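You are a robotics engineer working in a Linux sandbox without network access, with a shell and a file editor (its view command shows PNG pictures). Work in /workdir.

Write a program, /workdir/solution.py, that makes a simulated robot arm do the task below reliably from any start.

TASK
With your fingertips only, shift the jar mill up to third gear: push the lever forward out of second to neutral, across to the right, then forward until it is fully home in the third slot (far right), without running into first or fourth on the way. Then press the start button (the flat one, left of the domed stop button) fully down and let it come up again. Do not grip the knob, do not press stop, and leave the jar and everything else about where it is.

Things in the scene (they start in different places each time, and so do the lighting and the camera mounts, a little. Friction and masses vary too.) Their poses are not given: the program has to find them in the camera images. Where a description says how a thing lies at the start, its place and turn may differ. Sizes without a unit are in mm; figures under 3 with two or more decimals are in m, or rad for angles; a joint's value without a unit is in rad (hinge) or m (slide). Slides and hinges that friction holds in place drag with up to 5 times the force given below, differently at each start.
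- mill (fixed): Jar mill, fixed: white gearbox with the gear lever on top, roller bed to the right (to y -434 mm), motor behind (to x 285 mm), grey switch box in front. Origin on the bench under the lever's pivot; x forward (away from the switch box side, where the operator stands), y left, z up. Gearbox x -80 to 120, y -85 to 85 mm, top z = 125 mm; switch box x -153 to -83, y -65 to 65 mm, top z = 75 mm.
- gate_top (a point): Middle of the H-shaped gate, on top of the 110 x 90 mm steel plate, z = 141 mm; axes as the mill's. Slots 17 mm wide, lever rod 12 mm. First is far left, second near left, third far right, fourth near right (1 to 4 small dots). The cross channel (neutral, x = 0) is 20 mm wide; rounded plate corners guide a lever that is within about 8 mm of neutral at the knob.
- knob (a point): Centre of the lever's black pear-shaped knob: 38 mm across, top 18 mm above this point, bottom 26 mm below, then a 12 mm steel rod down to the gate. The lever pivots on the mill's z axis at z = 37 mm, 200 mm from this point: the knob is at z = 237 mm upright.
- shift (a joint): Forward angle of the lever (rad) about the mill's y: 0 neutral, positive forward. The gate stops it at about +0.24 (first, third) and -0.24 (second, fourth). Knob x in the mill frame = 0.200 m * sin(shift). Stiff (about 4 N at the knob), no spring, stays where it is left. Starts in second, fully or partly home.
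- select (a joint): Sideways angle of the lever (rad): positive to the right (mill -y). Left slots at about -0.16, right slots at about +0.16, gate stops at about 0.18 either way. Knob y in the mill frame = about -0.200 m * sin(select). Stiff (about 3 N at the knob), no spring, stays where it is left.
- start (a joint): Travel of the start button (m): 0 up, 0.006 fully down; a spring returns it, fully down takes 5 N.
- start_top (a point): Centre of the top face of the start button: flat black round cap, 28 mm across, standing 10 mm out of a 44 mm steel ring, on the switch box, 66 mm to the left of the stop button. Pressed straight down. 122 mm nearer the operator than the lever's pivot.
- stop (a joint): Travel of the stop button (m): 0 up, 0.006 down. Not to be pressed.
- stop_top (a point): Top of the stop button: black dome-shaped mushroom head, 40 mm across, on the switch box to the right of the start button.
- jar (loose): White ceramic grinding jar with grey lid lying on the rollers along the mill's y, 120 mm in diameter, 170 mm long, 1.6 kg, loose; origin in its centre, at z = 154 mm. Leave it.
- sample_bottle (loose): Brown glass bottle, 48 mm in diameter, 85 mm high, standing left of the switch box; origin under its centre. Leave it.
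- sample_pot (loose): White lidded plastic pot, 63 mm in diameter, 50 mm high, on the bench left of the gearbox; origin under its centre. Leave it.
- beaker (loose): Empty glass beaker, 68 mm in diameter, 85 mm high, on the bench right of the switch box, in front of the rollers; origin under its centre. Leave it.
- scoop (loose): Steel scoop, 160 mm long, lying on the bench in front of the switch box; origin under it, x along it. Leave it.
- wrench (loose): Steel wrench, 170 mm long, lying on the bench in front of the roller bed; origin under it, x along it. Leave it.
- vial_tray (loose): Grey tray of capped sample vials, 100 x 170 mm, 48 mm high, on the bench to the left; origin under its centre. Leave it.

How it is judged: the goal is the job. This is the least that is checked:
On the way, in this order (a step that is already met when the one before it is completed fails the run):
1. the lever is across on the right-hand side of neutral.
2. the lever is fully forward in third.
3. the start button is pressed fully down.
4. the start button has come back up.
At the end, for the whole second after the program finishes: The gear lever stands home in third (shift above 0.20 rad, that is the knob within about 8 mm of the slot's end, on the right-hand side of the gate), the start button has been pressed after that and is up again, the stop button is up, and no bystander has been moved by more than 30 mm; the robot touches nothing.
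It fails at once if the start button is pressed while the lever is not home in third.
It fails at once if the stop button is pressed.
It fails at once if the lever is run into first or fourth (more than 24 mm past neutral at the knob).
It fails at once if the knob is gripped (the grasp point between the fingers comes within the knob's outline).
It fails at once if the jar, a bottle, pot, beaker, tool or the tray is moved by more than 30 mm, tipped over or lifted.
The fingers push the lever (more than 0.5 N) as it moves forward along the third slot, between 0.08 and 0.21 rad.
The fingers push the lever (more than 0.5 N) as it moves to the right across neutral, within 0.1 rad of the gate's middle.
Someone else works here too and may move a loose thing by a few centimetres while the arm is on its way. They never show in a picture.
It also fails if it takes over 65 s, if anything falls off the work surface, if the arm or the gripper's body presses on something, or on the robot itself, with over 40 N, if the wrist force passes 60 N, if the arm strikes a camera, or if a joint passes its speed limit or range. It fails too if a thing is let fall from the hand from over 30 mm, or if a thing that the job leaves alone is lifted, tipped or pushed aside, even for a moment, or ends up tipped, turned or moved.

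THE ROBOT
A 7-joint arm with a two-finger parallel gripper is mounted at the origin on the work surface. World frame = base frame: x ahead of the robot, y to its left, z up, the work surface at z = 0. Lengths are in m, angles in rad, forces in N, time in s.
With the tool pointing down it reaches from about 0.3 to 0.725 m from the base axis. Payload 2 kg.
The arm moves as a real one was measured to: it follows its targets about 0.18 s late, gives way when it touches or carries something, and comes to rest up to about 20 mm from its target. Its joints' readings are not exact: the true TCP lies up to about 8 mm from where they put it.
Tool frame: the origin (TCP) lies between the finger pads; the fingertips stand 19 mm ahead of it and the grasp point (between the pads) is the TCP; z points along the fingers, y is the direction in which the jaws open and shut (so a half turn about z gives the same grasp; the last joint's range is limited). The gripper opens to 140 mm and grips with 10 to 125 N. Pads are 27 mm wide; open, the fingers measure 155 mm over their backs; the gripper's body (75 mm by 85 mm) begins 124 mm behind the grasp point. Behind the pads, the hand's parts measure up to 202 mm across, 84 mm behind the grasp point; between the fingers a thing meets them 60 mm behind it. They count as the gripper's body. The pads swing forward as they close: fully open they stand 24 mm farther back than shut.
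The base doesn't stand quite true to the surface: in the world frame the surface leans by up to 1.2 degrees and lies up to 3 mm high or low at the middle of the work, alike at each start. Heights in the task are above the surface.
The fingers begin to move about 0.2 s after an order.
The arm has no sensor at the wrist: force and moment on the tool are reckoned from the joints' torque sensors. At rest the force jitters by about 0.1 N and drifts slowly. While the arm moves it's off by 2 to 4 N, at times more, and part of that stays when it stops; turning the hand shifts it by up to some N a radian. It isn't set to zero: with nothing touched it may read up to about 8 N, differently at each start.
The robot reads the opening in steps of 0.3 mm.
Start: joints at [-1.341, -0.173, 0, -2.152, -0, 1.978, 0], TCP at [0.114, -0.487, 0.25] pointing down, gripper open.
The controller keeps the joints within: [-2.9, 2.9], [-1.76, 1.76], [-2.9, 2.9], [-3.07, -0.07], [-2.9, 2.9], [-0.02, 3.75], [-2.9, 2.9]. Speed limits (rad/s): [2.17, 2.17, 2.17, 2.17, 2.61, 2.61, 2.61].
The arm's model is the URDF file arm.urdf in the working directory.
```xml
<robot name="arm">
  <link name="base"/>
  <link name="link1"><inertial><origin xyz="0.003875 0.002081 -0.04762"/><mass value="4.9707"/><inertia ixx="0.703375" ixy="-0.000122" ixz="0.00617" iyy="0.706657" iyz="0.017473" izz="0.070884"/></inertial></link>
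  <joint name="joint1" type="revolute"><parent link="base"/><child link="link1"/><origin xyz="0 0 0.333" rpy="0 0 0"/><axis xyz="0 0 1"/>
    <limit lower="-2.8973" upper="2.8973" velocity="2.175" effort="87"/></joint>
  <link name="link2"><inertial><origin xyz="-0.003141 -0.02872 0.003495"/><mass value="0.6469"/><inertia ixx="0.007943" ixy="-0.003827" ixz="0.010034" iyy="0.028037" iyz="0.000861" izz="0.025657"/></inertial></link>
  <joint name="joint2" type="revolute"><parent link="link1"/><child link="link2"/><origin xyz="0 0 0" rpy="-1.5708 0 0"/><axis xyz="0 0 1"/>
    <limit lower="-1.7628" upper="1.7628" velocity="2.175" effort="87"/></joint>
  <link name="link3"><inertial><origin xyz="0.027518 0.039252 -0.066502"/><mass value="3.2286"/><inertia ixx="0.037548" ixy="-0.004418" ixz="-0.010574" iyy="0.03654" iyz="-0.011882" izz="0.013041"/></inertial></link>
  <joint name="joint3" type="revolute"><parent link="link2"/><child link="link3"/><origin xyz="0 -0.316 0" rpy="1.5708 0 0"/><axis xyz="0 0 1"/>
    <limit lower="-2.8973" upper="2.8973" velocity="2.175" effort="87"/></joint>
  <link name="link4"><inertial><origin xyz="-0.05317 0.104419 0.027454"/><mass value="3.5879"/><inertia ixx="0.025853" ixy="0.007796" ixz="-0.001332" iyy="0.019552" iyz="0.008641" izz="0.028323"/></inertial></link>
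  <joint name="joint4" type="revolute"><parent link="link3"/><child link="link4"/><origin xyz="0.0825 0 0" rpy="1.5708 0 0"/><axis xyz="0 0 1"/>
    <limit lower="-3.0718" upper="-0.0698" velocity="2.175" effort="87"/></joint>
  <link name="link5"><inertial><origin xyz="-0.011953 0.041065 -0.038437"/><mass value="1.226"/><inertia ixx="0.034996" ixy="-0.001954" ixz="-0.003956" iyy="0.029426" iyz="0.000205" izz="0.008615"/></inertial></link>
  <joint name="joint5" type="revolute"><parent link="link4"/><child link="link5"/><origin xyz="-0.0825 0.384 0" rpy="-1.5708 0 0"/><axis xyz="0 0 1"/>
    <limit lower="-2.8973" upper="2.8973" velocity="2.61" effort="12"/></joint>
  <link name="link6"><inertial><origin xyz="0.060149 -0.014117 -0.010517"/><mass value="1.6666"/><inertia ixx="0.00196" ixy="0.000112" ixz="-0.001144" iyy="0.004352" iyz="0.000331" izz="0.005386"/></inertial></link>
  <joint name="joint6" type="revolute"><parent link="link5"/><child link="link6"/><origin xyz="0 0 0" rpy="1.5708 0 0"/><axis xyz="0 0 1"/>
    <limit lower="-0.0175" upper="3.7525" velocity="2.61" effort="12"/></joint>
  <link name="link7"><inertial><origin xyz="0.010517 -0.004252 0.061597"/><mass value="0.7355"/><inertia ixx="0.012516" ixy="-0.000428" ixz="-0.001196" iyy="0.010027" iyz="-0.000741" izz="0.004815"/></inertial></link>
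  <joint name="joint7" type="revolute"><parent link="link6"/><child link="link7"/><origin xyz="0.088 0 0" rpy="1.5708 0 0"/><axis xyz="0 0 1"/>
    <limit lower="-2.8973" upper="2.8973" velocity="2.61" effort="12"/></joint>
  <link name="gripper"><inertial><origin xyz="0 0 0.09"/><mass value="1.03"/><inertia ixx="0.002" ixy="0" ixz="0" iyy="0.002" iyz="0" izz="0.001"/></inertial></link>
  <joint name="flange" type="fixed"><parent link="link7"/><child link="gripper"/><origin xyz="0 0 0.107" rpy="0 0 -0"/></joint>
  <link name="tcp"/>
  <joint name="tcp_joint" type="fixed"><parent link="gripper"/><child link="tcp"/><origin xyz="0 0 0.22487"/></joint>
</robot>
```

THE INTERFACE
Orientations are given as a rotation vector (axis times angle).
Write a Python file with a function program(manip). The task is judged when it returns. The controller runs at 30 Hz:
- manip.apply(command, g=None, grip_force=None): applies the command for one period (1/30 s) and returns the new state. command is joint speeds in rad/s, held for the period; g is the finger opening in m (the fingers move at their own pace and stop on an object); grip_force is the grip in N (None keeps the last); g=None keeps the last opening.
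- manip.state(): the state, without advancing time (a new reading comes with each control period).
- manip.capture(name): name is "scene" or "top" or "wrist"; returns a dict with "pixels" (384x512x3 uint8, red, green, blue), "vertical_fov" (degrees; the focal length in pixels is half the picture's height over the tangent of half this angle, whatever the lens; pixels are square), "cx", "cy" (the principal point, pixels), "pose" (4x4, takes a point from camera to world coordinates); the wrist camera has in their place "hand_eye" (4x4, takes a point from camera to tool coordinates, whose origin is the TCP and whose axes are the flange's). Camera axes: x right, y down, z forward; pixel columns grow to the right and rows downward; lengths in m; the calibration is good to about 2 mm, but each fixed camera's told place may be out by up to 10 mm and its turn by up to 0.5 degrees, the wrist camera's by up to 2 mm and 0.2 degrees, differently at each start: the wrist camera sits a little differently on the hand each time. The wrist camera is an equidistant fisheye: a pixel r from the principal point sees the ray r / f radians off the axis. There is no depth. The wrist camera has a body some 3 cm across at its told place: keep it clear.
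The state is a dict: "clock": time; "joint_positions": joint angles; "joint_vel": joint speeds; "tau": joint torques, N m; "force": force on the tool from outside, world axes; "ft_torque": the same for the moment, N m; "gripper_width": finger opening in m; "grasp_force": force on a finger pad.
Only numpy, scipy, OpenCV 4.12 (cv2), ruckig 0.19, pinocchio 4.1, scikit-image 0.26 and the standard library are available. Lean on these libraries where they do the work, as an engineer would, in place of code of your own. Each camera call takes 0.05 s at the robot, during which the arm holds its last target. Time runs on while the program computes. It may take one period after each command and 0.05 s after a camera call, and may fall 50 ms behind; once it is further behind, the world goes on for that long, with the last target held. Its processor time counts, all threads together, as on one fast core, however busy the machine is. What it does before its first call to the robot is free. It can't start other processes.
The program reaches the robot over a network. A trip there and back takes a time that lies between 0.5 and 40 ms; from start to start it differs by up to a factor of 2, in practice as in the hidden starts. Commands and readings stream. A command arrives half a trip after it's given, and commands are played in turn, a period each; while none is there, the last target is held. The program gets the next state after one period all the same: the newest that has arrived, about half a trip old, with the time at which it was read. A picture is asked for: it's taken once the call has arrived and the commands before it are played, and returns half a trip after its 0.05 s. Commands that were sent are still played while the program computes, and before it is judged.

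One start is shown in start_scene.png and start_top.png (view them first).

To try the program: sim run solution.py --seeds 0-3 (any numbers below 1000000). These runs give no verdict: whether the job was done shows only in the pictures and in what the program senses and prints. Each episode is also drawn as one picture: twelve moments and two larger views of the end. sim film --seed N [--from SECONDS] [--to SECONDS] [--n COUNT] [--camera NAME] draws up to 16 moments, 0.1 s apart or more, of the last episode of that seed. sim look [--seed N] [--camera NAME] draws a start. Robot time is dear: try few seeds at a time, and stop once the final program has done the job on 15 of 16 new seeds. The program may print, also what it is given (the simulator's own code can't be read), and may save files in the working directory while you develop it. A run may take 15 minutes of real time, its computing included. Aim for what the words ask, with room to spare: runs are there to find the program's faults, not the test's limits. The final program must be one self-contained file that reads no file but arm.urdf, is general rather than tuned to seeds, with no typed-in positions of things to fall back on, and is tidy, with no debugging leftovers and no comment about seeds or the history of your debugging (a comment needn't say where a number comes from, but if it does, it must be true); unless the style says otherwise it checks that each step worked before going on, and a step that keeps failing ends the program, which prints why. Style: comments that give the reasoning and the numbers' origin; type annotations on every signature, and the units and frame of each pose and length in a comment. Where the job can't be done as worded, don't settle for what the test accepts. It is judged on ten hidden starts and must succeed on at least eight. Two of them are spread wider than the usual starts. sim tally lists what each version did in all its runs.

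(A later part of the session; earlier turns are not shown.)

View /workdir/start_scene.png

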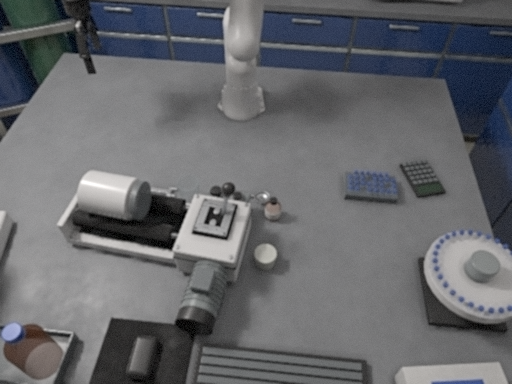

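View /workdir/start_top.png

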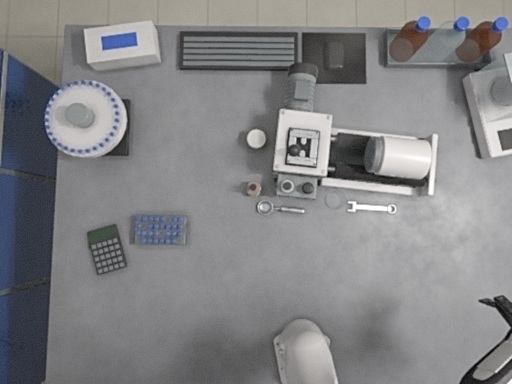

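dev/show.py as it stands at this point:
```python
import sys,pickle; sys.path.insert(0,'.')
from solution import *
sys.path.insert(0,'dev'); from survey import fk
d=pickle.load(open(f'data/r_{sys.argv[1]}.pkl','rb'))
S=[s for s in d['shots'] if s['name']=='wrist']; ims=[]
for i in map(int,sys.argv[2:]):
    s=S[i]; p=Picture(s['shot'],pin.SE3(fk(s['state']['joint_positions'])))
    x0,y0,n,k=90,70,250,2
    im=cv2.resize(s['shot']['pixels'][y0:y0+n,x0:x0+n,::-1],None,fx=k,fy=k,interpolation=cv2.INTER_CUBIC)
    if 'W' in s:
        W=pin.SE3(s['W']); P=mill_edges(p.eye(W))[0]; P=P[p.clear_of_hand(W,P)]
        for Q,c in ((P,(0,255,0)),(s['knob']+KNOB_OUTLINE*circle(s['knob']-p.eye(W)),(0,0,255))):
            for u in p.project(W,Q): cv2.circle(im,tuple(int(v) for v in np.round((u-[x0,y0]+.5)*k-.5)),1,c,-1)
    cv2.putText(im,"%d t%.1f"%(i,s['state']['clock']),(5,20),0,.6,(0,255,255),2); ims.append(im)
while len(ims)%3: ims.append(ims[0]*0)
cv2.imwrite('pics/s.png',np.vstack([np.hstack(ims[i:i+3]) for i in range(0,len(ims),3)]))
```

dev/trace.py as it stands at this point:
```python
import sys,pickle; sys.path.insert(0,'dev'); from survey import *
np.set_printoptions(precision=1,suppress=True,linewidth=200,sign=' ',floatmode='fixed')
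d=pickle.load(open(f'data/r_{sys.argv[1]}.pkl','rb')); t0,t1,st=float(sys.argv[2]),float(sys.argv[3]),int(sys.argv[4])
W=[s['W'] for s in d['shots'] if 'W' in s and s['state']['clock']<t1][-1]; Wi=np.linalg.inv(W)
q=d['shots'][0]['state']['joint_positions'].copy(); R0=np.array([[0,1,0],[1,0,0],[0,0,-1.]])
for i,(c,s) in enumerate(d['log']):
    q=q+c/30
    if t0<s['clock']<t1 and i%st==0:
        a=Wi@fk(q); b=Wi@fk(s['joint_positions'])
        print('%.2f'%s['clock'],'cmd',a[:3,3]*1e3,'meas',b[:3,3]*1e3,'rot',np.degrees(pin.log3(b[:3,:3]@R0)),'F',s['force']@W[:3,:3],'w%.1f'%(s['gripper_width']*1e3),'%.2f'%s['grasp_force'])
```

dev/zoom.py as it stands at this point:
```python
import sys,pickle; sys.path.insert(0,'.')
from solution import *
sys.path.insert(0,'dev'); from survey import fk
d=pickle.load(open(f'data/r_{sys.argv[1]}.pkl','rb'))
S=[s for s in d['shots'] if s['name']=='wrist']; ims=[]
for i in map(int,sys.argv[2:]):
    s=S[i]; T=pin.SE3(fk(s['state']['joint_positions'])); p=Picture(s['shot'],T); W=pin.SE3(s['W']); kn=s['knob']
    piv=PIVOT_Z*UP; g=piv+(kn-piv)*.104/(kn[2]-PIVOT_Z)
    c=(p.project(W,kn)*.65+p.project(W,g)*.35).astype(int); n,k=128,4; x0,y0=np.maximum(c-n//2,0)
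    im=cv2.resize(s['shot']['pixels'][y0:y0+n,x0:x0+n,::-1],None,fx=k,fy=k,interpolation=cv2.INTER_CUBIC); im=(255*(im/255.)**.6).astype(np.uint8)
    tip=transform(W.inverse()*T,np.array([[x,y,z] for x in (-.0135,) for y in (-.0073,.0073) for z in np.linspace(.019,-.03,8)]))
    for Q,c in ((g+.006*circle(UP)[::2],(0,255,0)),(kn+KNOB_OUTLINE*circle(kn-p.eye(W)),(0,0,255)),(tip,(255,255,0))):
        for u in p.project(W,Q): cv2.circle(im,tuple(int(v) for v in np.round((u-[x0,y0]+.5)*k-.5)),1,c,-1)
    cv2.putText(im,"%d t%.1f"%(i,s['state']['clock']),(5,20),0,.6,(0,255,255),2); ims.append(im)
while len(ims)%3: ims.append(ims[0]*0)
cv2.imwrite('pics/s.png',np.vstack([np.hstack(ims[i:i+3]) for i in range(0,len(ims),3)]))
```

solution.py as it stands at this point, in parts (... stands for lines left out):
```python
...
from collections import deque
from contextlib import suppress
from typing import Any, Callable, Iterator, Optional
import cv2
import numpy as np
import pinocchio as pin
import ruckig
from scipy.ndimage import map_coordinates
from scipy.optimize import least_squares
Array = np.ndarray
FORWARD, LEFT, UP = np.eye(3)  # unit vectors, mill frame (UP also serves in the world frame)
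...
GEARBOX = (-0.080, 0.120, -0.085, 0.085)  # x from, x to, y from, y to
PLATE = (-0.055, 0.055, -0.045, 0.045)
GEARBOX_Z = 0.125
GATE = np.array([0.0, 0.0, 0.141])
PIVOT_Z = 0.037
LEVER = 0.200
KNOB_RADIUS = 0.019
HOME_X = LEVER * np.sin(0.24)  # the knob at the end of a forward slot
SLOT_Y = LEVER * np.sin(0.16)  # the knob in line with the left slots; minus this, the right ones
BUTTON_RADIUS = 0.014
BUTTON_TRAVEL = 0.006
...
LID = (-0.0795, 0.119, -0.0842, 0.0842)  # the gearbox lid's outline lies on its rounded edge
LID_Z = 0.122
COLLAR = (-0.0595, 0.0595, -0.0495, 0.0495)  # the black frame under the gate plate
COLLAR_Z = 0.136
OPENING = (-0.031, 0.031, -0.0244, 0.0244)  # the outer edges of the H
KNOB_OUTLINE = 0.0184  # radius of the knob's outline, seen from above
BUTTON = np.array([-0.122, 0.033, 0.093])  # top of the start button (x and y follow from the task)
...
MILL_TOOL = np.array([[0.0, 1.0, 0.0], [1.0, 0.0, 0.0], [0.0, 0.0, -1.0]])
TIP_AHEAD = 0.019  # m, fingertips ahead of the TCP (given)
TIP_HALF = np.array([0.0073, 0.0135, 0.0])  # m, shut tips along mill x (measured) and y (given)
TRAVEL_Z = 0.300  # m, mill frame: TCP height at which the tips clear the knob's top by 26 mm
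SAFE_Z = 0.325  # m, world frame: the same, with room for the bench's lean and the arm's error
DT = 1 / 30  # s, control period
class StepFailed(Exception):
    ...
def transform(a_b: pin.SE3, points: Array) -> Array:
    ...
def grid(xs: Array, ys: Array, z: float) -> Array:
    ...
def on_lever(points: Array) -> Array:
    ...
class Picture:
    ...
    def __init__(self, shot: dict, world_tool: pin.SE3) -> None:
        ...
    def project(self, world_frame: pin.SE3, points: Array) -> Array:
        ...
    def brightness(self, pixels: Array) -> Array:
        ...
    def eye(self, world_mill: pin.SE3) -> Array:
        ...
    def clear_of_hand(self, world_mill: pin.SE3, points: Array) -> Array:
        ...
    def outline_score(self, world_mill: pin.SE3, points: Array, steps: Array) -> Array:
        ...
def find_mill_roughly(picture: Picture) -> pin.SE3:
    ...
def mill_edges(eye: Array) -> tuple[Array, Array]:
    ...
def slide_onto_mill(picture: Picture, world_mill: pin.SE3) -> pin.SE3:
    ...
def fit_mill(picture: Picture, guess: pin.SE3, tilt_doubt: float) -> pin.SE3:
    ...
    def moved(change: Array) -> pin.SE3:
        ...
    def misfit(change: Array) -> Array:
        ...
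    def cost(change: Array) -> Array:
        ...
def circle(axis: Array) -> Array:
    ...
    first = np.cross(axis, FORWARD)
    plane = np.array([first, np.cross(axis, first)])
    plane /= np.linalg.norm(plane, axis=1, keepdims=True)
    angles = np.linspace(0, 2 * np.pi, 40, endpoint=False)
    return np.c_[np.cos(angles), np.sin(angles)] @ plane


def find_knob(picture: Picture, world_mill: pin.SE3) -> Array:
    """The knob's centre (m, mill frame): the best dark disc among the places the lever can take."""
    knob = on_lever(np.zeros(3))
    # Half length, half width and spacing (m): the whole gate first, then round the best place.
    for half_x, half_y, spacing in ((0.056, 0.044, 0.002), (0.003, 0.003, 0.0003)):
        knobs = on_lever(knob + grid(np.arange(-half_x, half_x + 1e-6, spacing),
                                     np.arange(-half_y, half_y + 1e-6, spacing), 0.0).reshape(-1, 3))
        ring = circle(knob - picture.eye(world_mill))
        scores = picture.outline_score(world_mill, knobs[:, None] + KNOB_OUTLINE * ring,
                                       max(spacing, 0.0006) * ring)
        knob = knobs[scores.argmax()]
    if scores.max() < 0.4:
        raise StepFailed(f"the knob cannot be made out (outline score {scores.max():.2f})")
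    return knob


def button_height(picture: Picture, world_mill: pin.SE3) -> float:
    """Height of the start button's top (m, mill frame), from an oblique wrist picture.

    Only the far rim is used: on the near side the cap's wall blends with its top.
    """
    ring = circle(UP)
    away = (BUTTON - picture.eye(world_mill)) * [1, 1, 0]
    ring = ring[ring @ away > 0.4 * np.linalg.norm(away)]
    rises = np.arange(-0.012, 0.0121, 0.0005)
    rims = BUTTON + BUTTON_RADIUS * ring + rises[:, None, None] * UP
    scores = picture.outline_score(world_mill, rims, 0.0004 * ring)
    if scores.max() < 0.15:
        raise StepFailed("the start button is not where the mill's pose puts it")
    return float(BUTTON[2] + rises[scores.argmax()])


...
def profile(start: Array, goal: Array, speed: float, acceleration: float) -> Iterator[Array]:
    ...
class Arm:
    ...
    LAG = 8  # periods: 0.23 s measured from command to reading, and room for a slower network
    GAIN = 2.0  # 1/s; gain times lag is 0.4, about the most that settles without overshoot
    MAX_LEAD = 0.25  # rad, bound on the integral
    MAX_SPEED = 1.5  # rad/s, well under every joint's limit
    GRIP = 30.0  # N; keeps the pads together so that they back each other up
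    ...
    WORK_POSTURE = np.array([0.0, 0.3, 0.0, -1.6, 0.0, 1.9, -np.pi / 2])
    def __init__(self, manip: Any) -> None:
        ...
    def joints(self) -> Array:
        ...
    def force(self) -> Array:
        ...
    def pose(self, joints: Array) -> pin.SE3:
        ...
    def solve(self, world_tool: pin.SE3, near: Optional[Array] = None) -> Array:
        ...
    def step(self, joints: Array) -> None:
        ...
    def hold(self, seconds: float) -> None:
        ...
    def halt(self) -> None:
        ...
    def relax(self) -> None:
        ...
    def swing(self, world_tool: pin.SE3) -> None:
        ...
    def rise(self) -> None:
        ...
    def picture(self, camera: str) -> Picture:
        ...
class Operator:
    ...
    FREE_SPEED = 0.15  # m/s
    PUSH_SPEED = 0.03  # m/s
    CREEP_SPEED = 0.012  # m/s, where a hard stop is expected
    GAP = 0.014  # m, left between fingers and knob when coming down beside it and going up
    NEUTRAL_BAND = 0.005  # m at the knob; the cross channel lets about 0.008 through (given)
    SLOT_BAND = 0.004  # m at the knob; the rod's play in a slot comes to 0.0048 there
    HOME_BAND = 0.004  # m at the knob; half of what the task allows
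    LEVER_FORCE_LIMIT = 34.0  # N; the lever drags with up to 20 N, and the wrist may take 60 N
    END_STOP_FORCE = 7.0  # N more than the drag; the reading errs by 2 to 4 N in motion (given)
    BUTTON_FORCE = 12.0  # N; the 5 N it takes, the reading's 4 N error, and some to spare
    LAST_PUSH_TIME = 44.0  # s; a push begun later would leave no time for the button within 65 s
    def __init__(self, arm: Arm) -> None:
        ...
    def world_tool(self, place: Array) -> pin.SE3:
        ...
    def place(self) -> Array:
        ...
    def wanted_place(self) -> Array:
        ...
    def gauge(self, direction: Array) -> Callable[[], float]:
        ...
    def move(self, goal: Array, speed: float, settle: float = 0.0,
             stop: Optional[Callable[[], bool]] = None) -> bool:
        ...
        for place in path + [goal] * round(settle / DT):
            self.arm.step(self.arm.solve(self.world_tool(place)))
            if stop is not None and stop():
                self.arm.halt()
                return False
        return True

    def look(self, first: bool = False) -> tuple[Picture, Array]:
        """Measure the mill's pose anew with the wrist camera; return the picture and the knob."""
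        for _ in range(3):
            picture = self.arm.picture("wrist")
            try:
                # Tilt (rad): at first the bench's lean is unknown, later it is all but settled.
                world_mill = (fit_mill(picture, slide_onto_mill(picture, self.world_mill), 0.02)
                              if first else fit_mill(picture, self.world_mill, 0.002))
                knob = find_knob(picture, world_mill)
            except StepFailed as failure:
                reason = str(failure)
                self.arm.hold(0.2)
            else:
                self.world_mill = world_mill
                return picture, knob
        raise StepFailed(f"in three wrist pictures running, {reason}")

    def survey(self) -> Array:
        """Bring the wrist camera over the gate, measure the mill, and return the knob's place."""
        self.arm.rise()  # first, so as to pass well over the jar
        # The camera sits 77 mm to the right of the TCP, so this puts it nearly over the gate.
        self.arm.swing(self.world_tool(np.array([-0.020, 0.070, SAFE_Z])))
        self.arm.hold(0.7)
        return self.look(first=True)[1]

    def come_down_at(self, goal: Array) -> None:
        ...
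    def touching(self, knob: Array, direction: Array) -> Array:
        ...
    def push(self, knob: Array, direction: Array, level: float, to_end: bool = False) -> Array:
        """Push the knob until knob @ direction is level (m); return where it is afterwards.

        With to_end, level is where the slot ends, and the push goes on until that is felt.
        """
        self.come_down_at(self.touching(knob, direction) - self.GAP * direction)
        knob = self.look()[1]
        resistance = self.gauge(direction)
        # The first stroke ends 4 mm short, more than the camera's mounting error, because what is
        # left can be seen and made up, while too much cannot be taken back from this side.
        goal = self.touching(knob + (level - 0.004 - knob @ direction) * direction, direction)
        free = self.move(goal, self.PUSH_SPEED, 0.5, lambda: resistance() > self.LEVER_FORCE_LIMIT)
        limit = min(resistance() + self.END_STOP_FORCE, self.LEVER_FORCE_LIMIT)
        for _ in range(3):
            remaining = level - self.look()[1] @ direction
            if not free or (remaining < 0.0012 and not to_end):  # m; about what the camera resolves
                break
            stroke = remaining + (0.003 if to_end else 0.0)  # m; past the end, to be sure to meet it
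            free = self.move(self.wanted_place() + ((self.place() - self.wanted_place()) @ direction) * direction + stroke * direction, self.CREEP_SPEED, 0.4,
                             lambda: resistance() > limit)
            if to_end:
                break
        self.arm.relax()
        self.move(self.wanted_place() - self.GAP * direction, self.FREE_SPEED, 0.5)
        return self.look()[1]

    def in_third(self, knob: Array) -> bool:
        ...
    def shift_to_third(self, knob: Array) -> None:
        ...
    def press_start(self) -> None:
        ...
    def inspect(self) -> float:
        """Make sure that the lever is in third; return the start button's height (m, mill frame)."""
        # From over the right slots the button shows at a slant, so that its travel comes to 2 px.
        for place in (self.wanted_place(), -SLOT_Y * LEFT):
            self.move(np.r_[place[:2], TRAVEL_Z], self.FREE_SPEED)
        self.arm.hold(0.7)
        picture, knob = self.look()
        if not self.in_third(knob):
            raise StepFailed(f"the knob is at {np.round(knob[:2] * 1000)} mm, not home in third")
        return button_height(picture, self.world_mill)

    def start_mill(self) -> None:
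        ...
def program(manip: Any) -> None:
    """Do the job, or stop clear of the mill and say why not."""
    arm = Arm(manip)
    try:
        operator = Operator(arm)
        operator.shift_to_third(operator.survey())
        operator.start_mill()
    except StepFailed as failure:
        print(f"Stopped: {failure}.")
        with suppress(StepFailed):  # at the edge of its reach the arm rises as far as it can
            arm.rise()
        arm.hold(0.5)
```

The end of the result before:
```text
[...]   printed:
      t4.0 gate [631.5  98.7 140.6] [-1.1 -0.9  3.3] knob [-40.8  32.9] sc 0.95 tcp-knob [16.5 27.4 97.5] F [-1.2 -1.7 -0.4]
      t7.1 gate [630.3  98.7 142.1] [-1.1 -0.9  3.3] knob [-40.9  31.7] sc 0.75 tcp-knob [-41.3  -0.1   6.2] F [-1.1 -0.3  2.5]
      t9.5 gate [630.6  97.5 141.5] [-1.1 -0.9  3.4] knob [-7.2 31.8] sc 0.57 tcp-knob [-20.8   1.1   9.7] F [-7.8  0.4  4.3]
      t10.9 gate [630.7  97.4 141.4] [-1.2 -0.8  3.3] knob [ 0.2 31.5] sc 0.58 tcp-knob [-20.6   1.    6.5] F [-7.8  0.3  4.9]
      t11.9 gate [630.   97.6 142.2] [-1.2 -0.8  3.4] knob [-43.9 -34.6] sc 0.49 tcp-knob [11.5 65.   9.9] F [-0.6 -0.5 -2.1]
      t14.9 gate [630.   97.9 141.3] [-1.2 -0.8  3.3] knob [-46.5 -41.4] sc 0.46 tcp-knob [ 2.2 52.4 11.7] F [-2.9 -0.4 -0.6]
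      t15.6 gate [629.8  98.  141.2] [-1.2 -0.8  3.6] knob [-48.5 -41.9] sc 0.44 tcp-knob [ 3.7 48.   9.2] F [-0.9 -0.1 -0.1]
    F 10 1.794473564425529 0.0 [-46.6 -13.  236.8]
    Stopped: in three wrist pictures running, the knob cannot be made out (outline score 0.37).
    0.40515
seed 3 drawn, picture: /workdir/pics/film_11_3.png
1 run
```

```bash
cd /workdir; python3 dev/show.py 0.40515 0 1 3 4 5 6
```

View /workdir/pics/s.png

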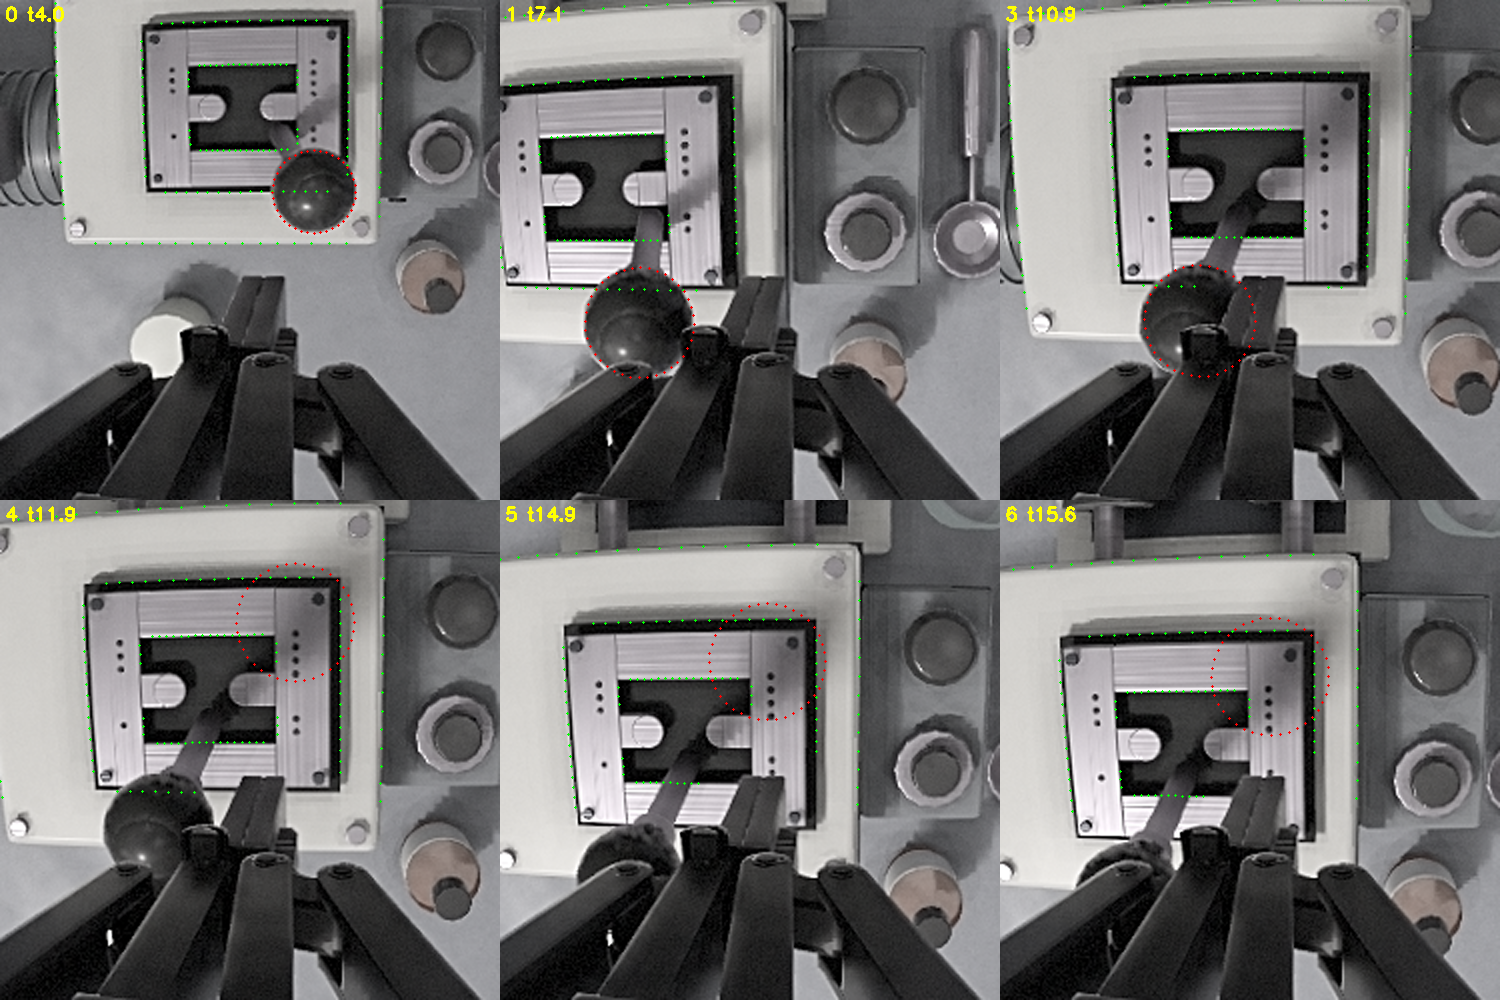

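```bash
cd /workdir; python3 - <<'E'
s=open('solution.py').read()
a=s.index("def find_knob"); b=s.index("def button_height")
s=s[:a]+'''def find_knob(picture: Picture, world_mill: pin.SE3, near: Array, reach: float) -> Array:
    """The knob's centre: the best black disc within reach of near (all m, mill frame)."""
    lid = grid(np.linspace(*LID[:2], 12), np.linspace(*LID[2:], 12), GEARBOX_Z)
    white = np.percentile(picture.brightness(picture.project(world_mill, lid)), 85)
    knob = on_lever(near)
    for half, spacing in ((reach, 0.0015), (0.003, 0.0003)):  # m: coarsely, then round the best
        span = np.arange(-half, half + 1e-6, spacing)
        knobs = on_lever(knob + grid(span, span, 0.0).reshape(-1, 1, 3))
        ring = circle(knob - picture.eye(world_mill))
        outline = picture.outline_score(world_mill, knobs + KNOB_OUTLINE * ring,
                                        max(spacing, 0.0006) * ring)
        # A corner of the gate's black frame also fits half an outline, but it is light inside.
        inside = KNOB_OUTLINE * np.vstack([0.75 * ring[::3], 0.4 * ring[::6]])
        shade = picture.brightness(picture.project(world_mill, knobs + inside)) / white
        scores = outline * np.interp(shade, [0.45, 0.65], [1.0, 0.0]).mean(axis=1)
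        knob = knobs[scores.argmax(), 0]
    if scores.max() < 0.3:  # it scores about 0.9 in full view and 0.5 half behind the hand
        raise StepFailed(f"the knob cannot be made out (score {scores.max():.2f})")
    return knob


'''+s[b:]
a=s.index("    def look(self"); b=s.index("            except StepFailed as failure:\n                reason")
s=s[:a]+'''    def look(self, expected: Optional[Array] = None) -> tuple[Picture, Array]:
        """Measure the mill's pose anew with the wrist camera; return the picture and the knob.

        expected is about where the knob should be. Without it, mill and knob are sought widely.
        """
        for _ in range(3):
            picture = self.arm.picture("wrist")
            try:
                if expected is None:  # the bench may lean by 0.02 rad; the knob may be anywhere
                    world_mill = fit_mill(picture, slide_onto_mill(picture, self.world_mill), 0.02)
                    knob = find_knob(picture, world_mill, np.zeros(3), HOME_X + 0.006)
                else:
                    world_mill = fit_mill(picture, self.world_mill, 0.002)
                    knob = find_knob(picture, world_mill, expected, 0.015)
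'''+s[b:]
s=s.replace("self.look(first=True)[1]","self.look()[1]")
s=s.replace('''        knob = self.look()[1]
        resistance''','''        knob = self.look(knob)[1]
        resistance''')
s=s.replace("            remaining = level - self.look()[1] @ direction\n","            knob = self.look(knob + self.place() - self.touching(knob, direction))[1]\n            remaining = level - knob @ direction\n")
s=s.replace('''self.FREE_SPEED, 0.5)
        return self.look()[1]''','''self.FREE_SPEED, 0.2)
        self.move(np.r_[self.wanted_place()[:2], TRAVEL_Z], self.FREE_SPEED, 0.6)
        return self.look(knob)[1]''')
s=s.replace("picture, knob = self.look()","picture, knob = self.look(np.array([HOME_X, -SLOT_Y, 0.0]))")
open('solution.py','w').write(s)
E
cat > dev/exp.py <<'E'

def firm(self,knob,d,level):
    self.come_down_at(self.touching(knob,d)-self.GAP*d); knob=self.look(knob)[1]; r=self.gauge(d)
    goal=self.touching(knob+(level-.006-knob@d)*d,d); self.move(goal,.03,.3,lambda:r()>30); knob=self.look(knob+self.place()-self.touching(knob,d))[1]
    for F in (10,16,24):
        self.move(goal+.02*d,.012,.5,lambda:r()>F); self.arm.hold(.3); print('F',F,r(),self.arm.state['grasp_force'],self.place()*1e3); knob=self.look(knob)[1]
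    self.arm.relax(); self.move(self.wanted_place()-.02*d,.15,.5); return self.look(knob)[1]
def shift(self,knob):
    knob=self.push(knob,FORWARD,0.); knob=firm(self,knob,-LEFT,SLOT_Y); knob=firm(self,knob,FORWARD,HOME_X)
Operator.shift_to_third=shift; Operator.HOME_BAND=.007
E
cat solution.py dev/exp.py dev/tail.py > dev/logged.py; sim run dev/logged.py --seeds 3
```

```text
seed 3: ran (52.38 s, 0.18 s of it while the program computed)
  peaks (forces smoothed over 0.04 s; joint_speed as a share of its limit): {'wrist_N': 27.86, 'joint_speed': 0.46}
  printed:
      t4.0 gate [631.5  98.7 140.6] [-1.1 -0.9  3.3] knob [-40.6  32.9] sc 0.95 tcp-knob [16.3 27.5 97.5] F [-1.2 -1.7 -0.4]
      t7.1 gate [630.4  98.7 141.8] [-1.1 -0.9  3.2] knob [-40.9  31.7] sc 0.75 tcp-knob [-41.3  -0.2   6.5] F [-1.1 -0.3  2.5]
      t9.5 gate [630.7  97.5 141.3] [-1.1 -0.9  3.3] knob [-5.  31.4] sc 0.56 tcp-knob [-23.    1.5   9.7] F [-7.8  0.4  4.6]
      t10.7 gate [630.7  97.5 141.2] [-1.2 -0.8  3.2] knob [-0.9 31.3] sc 0.56 tcp-knob [-21.9   1.2   6.7] F [-8.1  0.3  5.2]
      t12.9 gate [631.5  97.3 140.8] [-1.2 -0.8  3.2] knob [-0.6 31. ] sc 0.96 tcp-knob [-39.8   0.3  65.3] F [ 0.1 -0.7 -0.9]
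      t15.3 gate [630.9  97.5 141.1] [-1.2 -0.8  3.2] knob [-0.9 33.4] sc 0.95 tcp-knob [ 2.6 44.4  7.3] F [-2.5 -0.8 -0.1]
      t18.2 gate [629.9  95.9 140.5] [-1.2 -0.8  3.4] knob [  0.  -18.6] sc 0.80 tcp-knob [-0.5 27.2  8.1] F [1.  5.2 6. ]
    F 10 6.9708152990698755 3.424215037682643 [ -0.6  -2.8 241.7]
      t20.4 gate [629.7  96.  140.5] [-1.2 -0.8  3.3] knob [  0.3 -31.5] sc 0.75 tcp-knob [-0.7 28.5  7.2] F [-0.   6.2  6.4]
    F 16 16.55781569641671 8.232061035487277 [ -0.4  -4.4 241.9]
      t22.2 gate [629.8  95.1 140.3] [-1.2 -0.8  3.1] knob [  0.3 -31.8] sc 0.79 tcp-knob [-0.7 28.2  7.6] F [ 0.5 15.8  5.2]
    F 24 22.190415757642217 10.92171850557861 [ -0.4  -4.3 242.1]
      t23.2 gate [629.8  94.5 140.2] [-1.2 -0.8  3.2] knob [  0.3 -31.8] sc 0.76 tcp-knob [-0.8 28.   7.8] F [ 1.1 21.4  5. ]
      t24.4 gate [630.5  96.8 141.3] [-1.2 -0.8  3.3] knob [ -0.6 -32.1] sc 0.92 tcp-knob [-1.7 45.2  5.7] F [-1.6 -0.3  0.9]
      t27.5 gate [629.2  97.4 140.3] [-1.2 -0.7  3.8] knob [  0.3 -32.1] sc 0.70 tcp-knob [-43.6  -1.5   9.5] F [-1.1 -2.  -0. ]
      t29.9 gate [629.6  96.5 139.7] [-1.2 -0.7  3.3] knob [ 39.2 -30.8] sc 0.57 tcp-knob [-22.2  -1.6   6.1] F [-4.3 -1.1  6.1]
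    F 10 7.233720943389124 3.9758365001762286 [ 21.4 -32.  236.6]
      t31.9 gate [630.1  96.4 139.8] [-1.2 -0.7  3.2] knob [ 42.8 -31.7] sc 0.60 tcp-knob [-21.8  -0.2   6.6] F [-8.3 -1.9  5.8]
    F 16 16.35574825793663 8.536822583992034 [ 22.2 -31.8 236.5]
      t34.0 gate [630.8  96.4 140.2] [-1.2 -0.8  3.1] knob [ 43.4 -31.7] sc 0.61 tcp-knob [-21.9  -0.1   6.4] F [-17.4  -1.6   7.7]
    F 24 24.6633412349502 13.041542975697666 [ 22.5 -31.7 236.2]
      t36.1 gate [631.6  96.5 140.7] [-1.2 -0.8  3.1] knob [ 43.7 -31.7] sc 0.60 tcp-knob [-22.   -0.1   6.1] F [-25.7  -1.6   9.1]
      t37.2 gate [629.   96.6 140.6] [-1.2 -0.7  3.1] knob [ 43.7 -32.6] sc 0.60 tcp-knob [-39.3  -0.2   6.2] F [ 2.4 -0.5 -0.2]
      t39.2 gate [630.3  96.1 140.8] [-1.2 -0.7  3.1] knob [ 43.3 -31.9] sc 0.99 tcp-knob [-45.6   0.5  69.7] F [ 1.  -2.5  0.8]
    Pressed start with 9.4 N, +6.2 mm from its expected stop.
    Pressed start with 8.5 N, +6.2 mm from its expected stop.
    Stopped: the start button's stop was not felt where it should be, twice.
    0.40515
seed 3 drawn, picture: /workdir/pics/film_12_3.png
1 run
```

```bash
cd /workdir; python3 dev/trace.py 0.40515 41.5 48 2; python3 dev/zoom.py 0.40515 0 4 10 11 16 17
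```

View /workdir/pics/s.png

```text
41.57 cmd [-119.8   34.1  180.1] meas [-123.2   33.0  207.7] rot [ 0.2 -0.1 -0.0] F [ 0.4 -0.5  1.2] w-0.0 0.00
41.63 cmd [-119.6   34.2  170.4] meas [-122.8   33.5  198.1] rot [ 0.2 -0.0 -0.0] F [-1.3  0.2  2.6] w-0.0 0.00
41.70 cmd [-119.4   34.2  160.6] meas [-122.5   33.9  188.5] rot [ 0.2 -0.0 -0.0] F [-1.7 -1.5  2.2] w-0.0 0.00
41.77 cmd [-119.2   34.2  151.0] meas [-122.3   34.4  178.9] rot [ 0.2  0.0  0.0] F [-0.5 -1.4  1.5] w-0.0 0.00
41.83 cmd [-119.1   34.1  142.7] meas [-122.1   34.8  169.4] rot [ 0.2  0.0  0.0] F [-0.3 -1.4  3.1] w-0.0 0.00
41.90 cmd [-119.0   33.9  136.8] meas [-122.1   35.2  159.8] rot [ 0.3  0.0  0.0] F [-1.1 -1.7  3.7] w-0.0 0.00
41.97 cmd [-119.0   33.6  133.3] meas [-122.2   35.6  150.6] rot [ 0.3  0.1  0.0] F [-1.0 -2.1  2.5] w-0.0 0.00
42.03 cmd [-118.9   33.3  132.0] meas [-122.5   35.8  142.4] rot [ 0.3  0.1  0.0] F [-0.2 -1.7  0.8] w-0.0 0.00
42.10 cmd [-118.9   32.9  131.7] meas [-122.9   36.0  135.9] rot [ 0.3  0.2  0.0] F [ 0.2 -2.8 -0.6] w-0.0 0.00
42.17 cmd [-118.8   32.6  131.3] meas [-123.0   36.0  131.7] rot [ 0.2  0.3  0.0] F [-0.3 -2.5  0.5] w0.0 0.00
42.23 cmd [-118.6   32.2  130.9] meas [-123.0   36.0  129.6] rot [ 0.2  0.4  0.0] F [-0.6 -2.7 -0.5] w-0.0 0.00
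42.30 cmd [-118.5   31.8  130.5] meas [-122.6   35.9  129.2] rot [ 0.2  0.3  0.1] F [-0.3 -2.3 -0.2] w-0.0 0.00
42.37 cmd [-118.4   31.4  130.1] meas [-122.1   35.9  129.3] rot [ 0.2  0.2  0.1] F [-0.5 -1.9 -0.2] w-0.0 0.00
42.43 cmd [-118.4   31.1  129.7] meas [-121.7   35.8  129.4] rot [ 0.1  0.2  0.1] F [-0.8 -1.4 -0.5] w-0.0 0.00
42.50 cmd [-118.5   30.7  129.2] meas [-121.4   35.8  129.4] rot [ 0.1  0.1  0.1] F [-0.9 -1.3 -0.6] w-0.0 0.00
42.57 cmd [-118.6   30.3  128.8] meas [-121.2   35.7  129.4] rot [ 0.1  0.1  0.1] F [-0.6 -1.1 -0.4] w-0.0 0.00
42.63 cmd [-118.7   30.0  128.3] meas [-121.1   35.6  129.2] rot [ 0.1  0.0  0.1] F [-0.8 -0.9 -0.5] w-0.0 0.00
42.70 cmd [-118.8   29.7  127.9] meas [-121.2   35.5  128.9] rot [ 0.1  0.0  0.1] F [-0.9 -0.9 -0.2] w-0.0 0.00
42.77 cmd [-119.0   29.3  127.5] meas [-121.3   35.4  128.5] rot [ 0.1 -0.0  0.1] F [-0.4 -0.7 -0.4] w-0.0 0.00
42.83 cmd [-119.0   29.0  127.2] meas [-121.5   35.2  128.0] rot [ 0.0 -0.0  0.1] F [-0.3 -0.6 -0.4] w-0.0 0.00
42.90 cmd [-119.1   28.8  126.4] meas [-121.7   34.9  127.6] rot [ 0.0 -0.0  0.1] F [-0.4 -1.1 -0.7] w-0.0 0.00
42.97 cmd [-119.1   28.5  125.4] meas [-121.9   34.6  127.2] rot [ 0.0 -0.0  0.1] F [-0.6 -0.9 -0.4] w-0.0 0.00
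43.03 cmd [-119.2   28.3  124.5] meas [-122.0   34.3  126.8] rot [ 0.0 -0.0  0.0] F [-0.4 -1.1 -0.5] w-0.0 0.00
43.10 cmd [-119.2   28.2  123.6] meas [-122.1   33.9  126.3] rot [ 0.0 -0.0  0.0] F [-0.1 -0.6 -0.8] w-0.0 0.00
43.17 cmd [-119.1   28.1  122.7] meas [-122.3   33.6  125.8] rot [ 0.0 -0.1 -0.0] F [-0.2 -0.5 -0.0] w-0.0 0.00
43.23 cmd [-119.1   28.0  121.8] meas [-122.6   33.4  125.1] rot [ 0.0 -0.1 -0.0] F [-0.1 -0.7  0.8] w-0.0 0.00
43.30 cmd [-119.0   28.0  120.9] meas [-122.8   33.2  124.5] rot [ 0.0 -0.1 -0.0] F [-0.4 -0.4  1.2] w-0.0 0.00
43.37 cmd [-118.9   28.0  120.0] meas [-122.9   33.0  123.7] rot [ 0.0 -0.1 -0.0] F [-0.5 -0.6  0.7] w-0.0 0.00
43.43 cmd [-118.8   28.0  119.1] meas [-122.9   33.0  122.9] rot [ 0.0 -0.1 -0.0] F [-0.4 -1.1  0.8] w-0.0 0.00
43.50 cmd [-118.7   28.0  118.1] meas [-122.9   32.9  122.0] rot [ 0.0 -0.1 -0.1] F [-0.2 -1.0  1.1] w-0.0 0.00
43.57 cmd [-118.6   28.0  117.2] meas [-122.9   32.9  121.1] rot [ 0.0 -0.1 -0.1] F [-0.6 -0.6  1.5] w-0.0 0.00
43.63 cmd [-118.5   28.1  116.3] meas [-122.8   33.0  120.1] rot [ 0.0 -0.1 -0.0] F [-1.0 -1.3  1.1] w-0.0 0.00
43.70 cmd [-118.4   28.1  115.4] meas [-122.6   33.0  119.2] rot [ 0.0 -0.0 -0.0] F [-1.1 -1.3  0.8] w-0.0 0.00
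43.77 cmd [-118.3   28.1  114.6] meas [-122.5   33.0  118.2] rot [ 0.0 -0.0 -0.0] F [-2.1 -0.8  2.0] w0.0 0.71
43.83 cmd [-118.2   28.1  113.7] meas [-122.5   33.0  117.7] rot [-0.0 -0.0 -0.0] F [-2.5 -1.1  2.3] w0.0 0.85
43.90 cmd [-118.2   28.1  112.8] meas [-122.5   33.0  117.5] rot [-0.0 -0.0 -0.0] F [-2.3 -0.8  2.6] w0.0 0.89
43.97 cmd [-118.1   28.1  111.8] meas [-122.5   33.0  117.5] rot [-0.0 -0.0 -0.0] F [-2.5 -1.0  3.0] w0.0 0.91
44.03 cmd [-118.1   28.1  110.7] meas [-122.5   33.0  117.2] rot [ 0.0 -0.0 -0.0] F [-2.6 -1.0  3.0] w0.0 0.98
44.10 cmd [-118.0   28.1  109.6] meas [-122.5   33.0  116.8] rot [ 0.0 -0.0 -0.0] F [-2.7 -0.7  3.2] w0.0 1.11
44.17 cmd [-118.0   28.2  108.4] meas [-122.5   33.0  116.2] rot [ 0.0 -0.0 -0.0] F [-2.6 -0.6  3.4] w0.0 1.29
44.23 cmd [-117.9   28.2  107.2] meas [-122.6   33.1  115.5] rot [ 0.0 -0.0 -0.0] F [-3.0 -0.6  4.0] w0.0 1.49
44.30 cmd [-117.8   28.2  106.0] meas [-122.6   33.1  114.7] rot [ 0.0 -0.0 -0.0] F [-2.3 -0.7  4.5] w0.0 1.69
44.37 cmd [-117.8   28.2  104.7] meas [-122.6   33.1  114.1] rot [ 0.0 -0.0 -0.0] F [-2.6 -0.6  5.0] w0.0 1.88
44.43 cmd [-117.7   28.2  103.5] meas [-122.6   33.1  113.4] rot [ 0.0 -0.0 -0.0] F [-3.1 -0.9  5.4] w0.0 2.07
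44.50 cmd [-117.7   28.2  102.2] meas [-122.6   33.1  112.8] rot [ 0.0 -0.0 -0.0] F [-3.3 -1.1  5.7] w0.0 2.26
44.57 cmd [-117.6   28.2  100.9] meas [-122.6   33.1  112.2] rot [ 0.0 -0.0 -0.0] F [-4.7 -0.7 10.2] w0.0 5.11
44.63 cmd [-117.6   28.2   99.6] meas [-122.6   33.1  112.2] rot [ 0.0 -0.0 -0.0] F [-4.7 -0.7  9.2] w0.0 4.08
44.70 cmd [-117.5   28.2   98.1] meas [-122.6   33.1  112.2] rot [ 0.0 -0.0 -0.0] F [-4.9 -0.8  9.0] w0.0 4.01
44.77 cmd [-117.5   28.2   96.6] meas [-122.6   33.1  112.1] rot [ 0.0 -0.0 -0.0] F [-4.6 -0.7  9.7] w0.0 4.44
44.83 cmd [-117.5   28.2   94.9] meas [-122.6   33.1  112.1] rot [ 0.0 -0.0 -0.0] F [-5.1 -0.8 10.7] w0.0 4.85
44.90 cmd [-117.5   28.2   93.2] meas [-122.6   33.1  112.1] rot [ 0.0 -0.0 -0.0] F [-5.6 -0.8 11.8] w0.0 5.56
44.97 cmd [-117.7   28.2  103.2] meas [-122.6   33.1  112.0] rot [ 0.0 -0.1 -0.0] F [-6.0 -0.9 13.0] w0.0 6.11
45.03 cmd [-117.7   28.2  103.2] meas [-122.6   33.1  112.0] rot [ 0.0 -0.1 -0.0] F [-6.4 -0.9 14.1] w0.0 6.68
45.10 cmd [-117.8   28.2  103.2] meas [-122.5   33.1  112.2] rot [ 0.0 -0.1 -0.0] F [-5.6 -0.9  9.6] w0.0 4.69
45.17 cmd [-117.8   28.2  103.2] meas [-122.5   33.1  112.2] rot [ 0.0 -0.1 -0.0] F [-5.7 -1.0  8.9] w0.0 4.12
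45.23 cmd [-117.8   28.2  103.1] meas [-122.5   33.1  112.2] rot [ 0.0 -0.1 -0.0] F [-5.6 -1.0  9.1] w0.0 4.30
45.30 cmd [-122.5   33.1  112.4] meas [-122.5   33.1  112.2] rot [ 0.0 -0.1 -0.0] F [-5.5 -0.9  9.0] w0.0 4.34
45.37 cmd [-122.4   33.1  113.8] meas [-122.4   33.1  112.3] rot [ 0.0 -0.1 -0.0] F [-5.0 -0.6  5.3] w0.0 2.38
45.43 cmd [-122.3   33.1  116.8] meas [-122.4   33.1  112.3] rot [ 0.0 -0.1 -0.0] F [-4.9 -0.5  4.9] w0.0 2.38
45.50 cmd [-122.2   33.0  120.6] meas [-122.5   33.1  112.4] rot [ 0.0 -0.1 -0.0] F [-4.6 -0.3  4.9] w0.0 2.35
45.57 cmd [-122.1   33.0  123.8] meas [-122.5   33.1  113.0] rot [ 0.0 -0.1 -0.0] F [-4.1 -0.4  3.3] w0.0 2.18
45.63 cmd [-122.0   33.0  125.6] meas [-122.4   33.0  114.5] rot [ 0.0 -0.1 -0.0] F [-4.5  0.4  2.0] w0.0 1.74
45.70 cmd [-122.0   33.0  126.1] meas [-122.4   32.9  116.6] rot [ 0.0 -0.1 -0.1] F [-3.5  1.1  0.7] w0.0 1.15
45.77 cmd [-122.0   33.0  126.4] meas [-121.9   32.9  118.5] rot [ 0.0 -0.1 -0.1] F [-2.1 -0.3 -1.6] w0.0 0.00
45.83 cmd [-122.1   33.0  127.0] meas [-120.7   33.1  119.7] rot [ 0.0 -0.3 -0.1] F [-1.5  0.3 -1.5] w0.0 0.00
45.90 cmd [-122.3   33.0  127.7] meas [-120.0   33.3  120.3] rot [ 0.1 -0.4 -0.1] F [-1.3  0.1 -1.2] w0.0 0.00
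45.97 cmd [-122.6   33.0  128.5] meas [-119.7   33.3  120.5] rot [ 0.1 -0.4 -0.1] F [-1.6 -0.3 -1.6] w0.0 0.00
46.03 cmd [-122.9   32.9  129.2] meas [-119.5   33.3  120.7] rot [ 0.1 -0.4 -0.1] F [-1.8 -0.5 -1.7] w0.0 0.00
46.10 cmd [-123.3   32.9  129.7] meas [-119.5   33.3  120.9] rot [ 0.1 -0.4 -0.1] F [-1.9 -0.6 -1.7] w0.0 0.00
46.17 cmd [-123.6   32.8  129.6] meas [-119.5   33.3  121.2] rot [ 0.1 -0.4 -0.1] F [-2.1 -0.5 -1.9] w0.0 0.00
46.23 cmd [-123.9   32.8  129.5] meas [-119.6   33.3  121.5] rot [ 0.0 -0.3 -0.1] F [-1.5 -0.7 -1.6] w0.0 0.00
46.30 cmd [-124.3   32.8  129.3] meas [-119.7   33.2  121.7] rot [ 0.0 -0.3 -0.1] F [-1.5 -0.5 -1.7] w0.0 0.00
46.37 cmd [-124.6   32.7  129.0] meas [-119.8   33.2  121.8] rot [ 0.0 -0.2 -0.1] F [-1.3 -0.3 -1.7] w0.0 0.00
46.43 cmd [-124.8   32.7  128.7] meas [-120.1   33.1  121.7] rot [ 0.0 -0.2 -0.1] F [-0.9 -0.8 -1.5] w0.0 0.00
46.50 cmd [-125.1   32.7  128.2] meas [-120.3   33.1  121.7] rot [ 0.0 -0.1 -0.1] F [-0.6 -0.7 -1.6] w0.0 0.00
46.57 cmd [-125.3   32.7  127.7] meas [-120.5   33.0  121.6] rot [-0.0 -0.1 -0.1] F [-0.8 -0.8 -1.5] w0.0 0.00
46.63 cmd [-125.5   32.7  127.0] meas [-120.6   33.0  121.6] rot [-0.0 -0.1 -0.1] F [-0.6 -0.9 -1.3] w0.0 0.00
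46.70 cmd [-125.6   32.7  126.3] meas [-120.6   33.0  121.6] rot [-0.0 -0.1 -0.1] F [-0.6 -0.9 -1.0] w0.0 0.00
46.77 cmd [-125.8   32.7  125.5] meas [-120.6   33.0  121.6] rot [-0.0 -0.1 -0.1] F [-0.5 -0.9 -1.1] w0.0 0.00
46.83 cmd [-126.0   32.7  124.5] meas [-120.6   33.0  121.6] rot [-0.0 -0.1 -0.1] F [-0.6 -0.8 -1.2] w0.0 0.00
46.90 cmd [-126.1   32.7  123.4] meas [-120.6   33.0  121.6] rot [-0.0 -0.1 -0.1] F [-0.6 -1.0 -1.2] w0.0 0.00
46.97 cmd [-126.3   32.7  122.3] meas [-120.6   33.0  121.6] rot [-0.0 -0.1 -0.1] F [-0.4 -0.9 -1.2] w0.0 0.00
47.03 cmd [-126.5   32.7  121.0] meas [-120.7   33.0  121.6] rot [-0.0 -0.1 -0.1] F [-0.5 -0.8 -1.1] w0.0 0.00
47.10 cmd [-126.6   32.7  119.6] meas [-120.9   33.0  121.3] rot [-0.0 -0.0 -0.1] F [ 0.0 -0.7 -1.3] w0.0 0.00
47.17 cmd [-126.7   32.7  118.2] meas [-121.5   32.8  120.9] rot [-0.0  0.0 -0.1] F [ 0.3 -1.1 -1.0] w0.0 0.00
47.23 cmd [-126.8   32.7  116.7] meas [-122.4   32.7  120.2] rot [-0.0  0.1 -0.1] F [ 0.1 -1.0 -0.7] w0.0 0.00
47.30 cmd [-126.7   32.8  115.2] meas [-123.3   32.5  119.2] rot [-0.1  0.2 -0.1] F [-0.0 -1.8 -0.4] w0.0 0.00
47.37 cmd [-126.5   32.8  113.8] meas [-124.2   32.4  118.1] rot [-0.1  0.4 -0.1] F [ 1.0 -1.5  0.7] w0.0 0.71
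47.43 cmd [-126.2   32.9  112.4] meas [-124.4   32.4  117.7] rot [-0.1  0.4 -0.1] F [ 1.2 -1.2  1.2] w0.0 0.81
47.50 cmd [-125.8   33.0  110.9] meas [-124.4   32.4  117.7] rot [-0.1  0.4 -0.1] F [ 1.2 -1.3  1.5] w0.0 0.81
47.57 cmd [-125.5   33.1  109.3] meas [-124.4   32.4  117.6] rot [-0.1  0.4 -0.1] F [ 0.9 -1.4  1.7] w0.0 0.86
47.63 cmd [-125.2   33.2  107.6] meas [-124.3   32.4  117.1] rot [-0.1  0.4 -0.1] F [ 0.2 -2.2  2.2] w0.0 1.00
47.70 cmd [-124.9   33.2  105.9] meas [-124.3   32.4  116.3] rot [-0.1  0.5 -0.1] F [ 0.1 -2.7  3.0] w0.0 1.25
47.77 cmd [-124.6   33.3  104.2] meas [-124.3   32.5  115.2] rot [-0.1  0.5 -0.1] F [-0.3 -2.7  3.7] w0.0 1.55
47.83 cmd [-124.4   33.4  102.5] meas [-124.3   32.5  114.1] rot [-0.1  0.5 -0.0] F [-0.2 -2.9  4.7] w0.0 1.87
47.90 cmd [-124.1   33.4  100.9] meas [-124.3   32.6  113.0] rot [-0.1  0.5 -0.0] F [-0.0 -3.0  5.5] w0.0 2.19
47.97 cmd [-123.8   33.5   99.3] meas [-124.2   32.6  112.1] rot [-0.1  0.5 -0.0] F [-2.0 -3.2 12.4] w0.0 6.58
```

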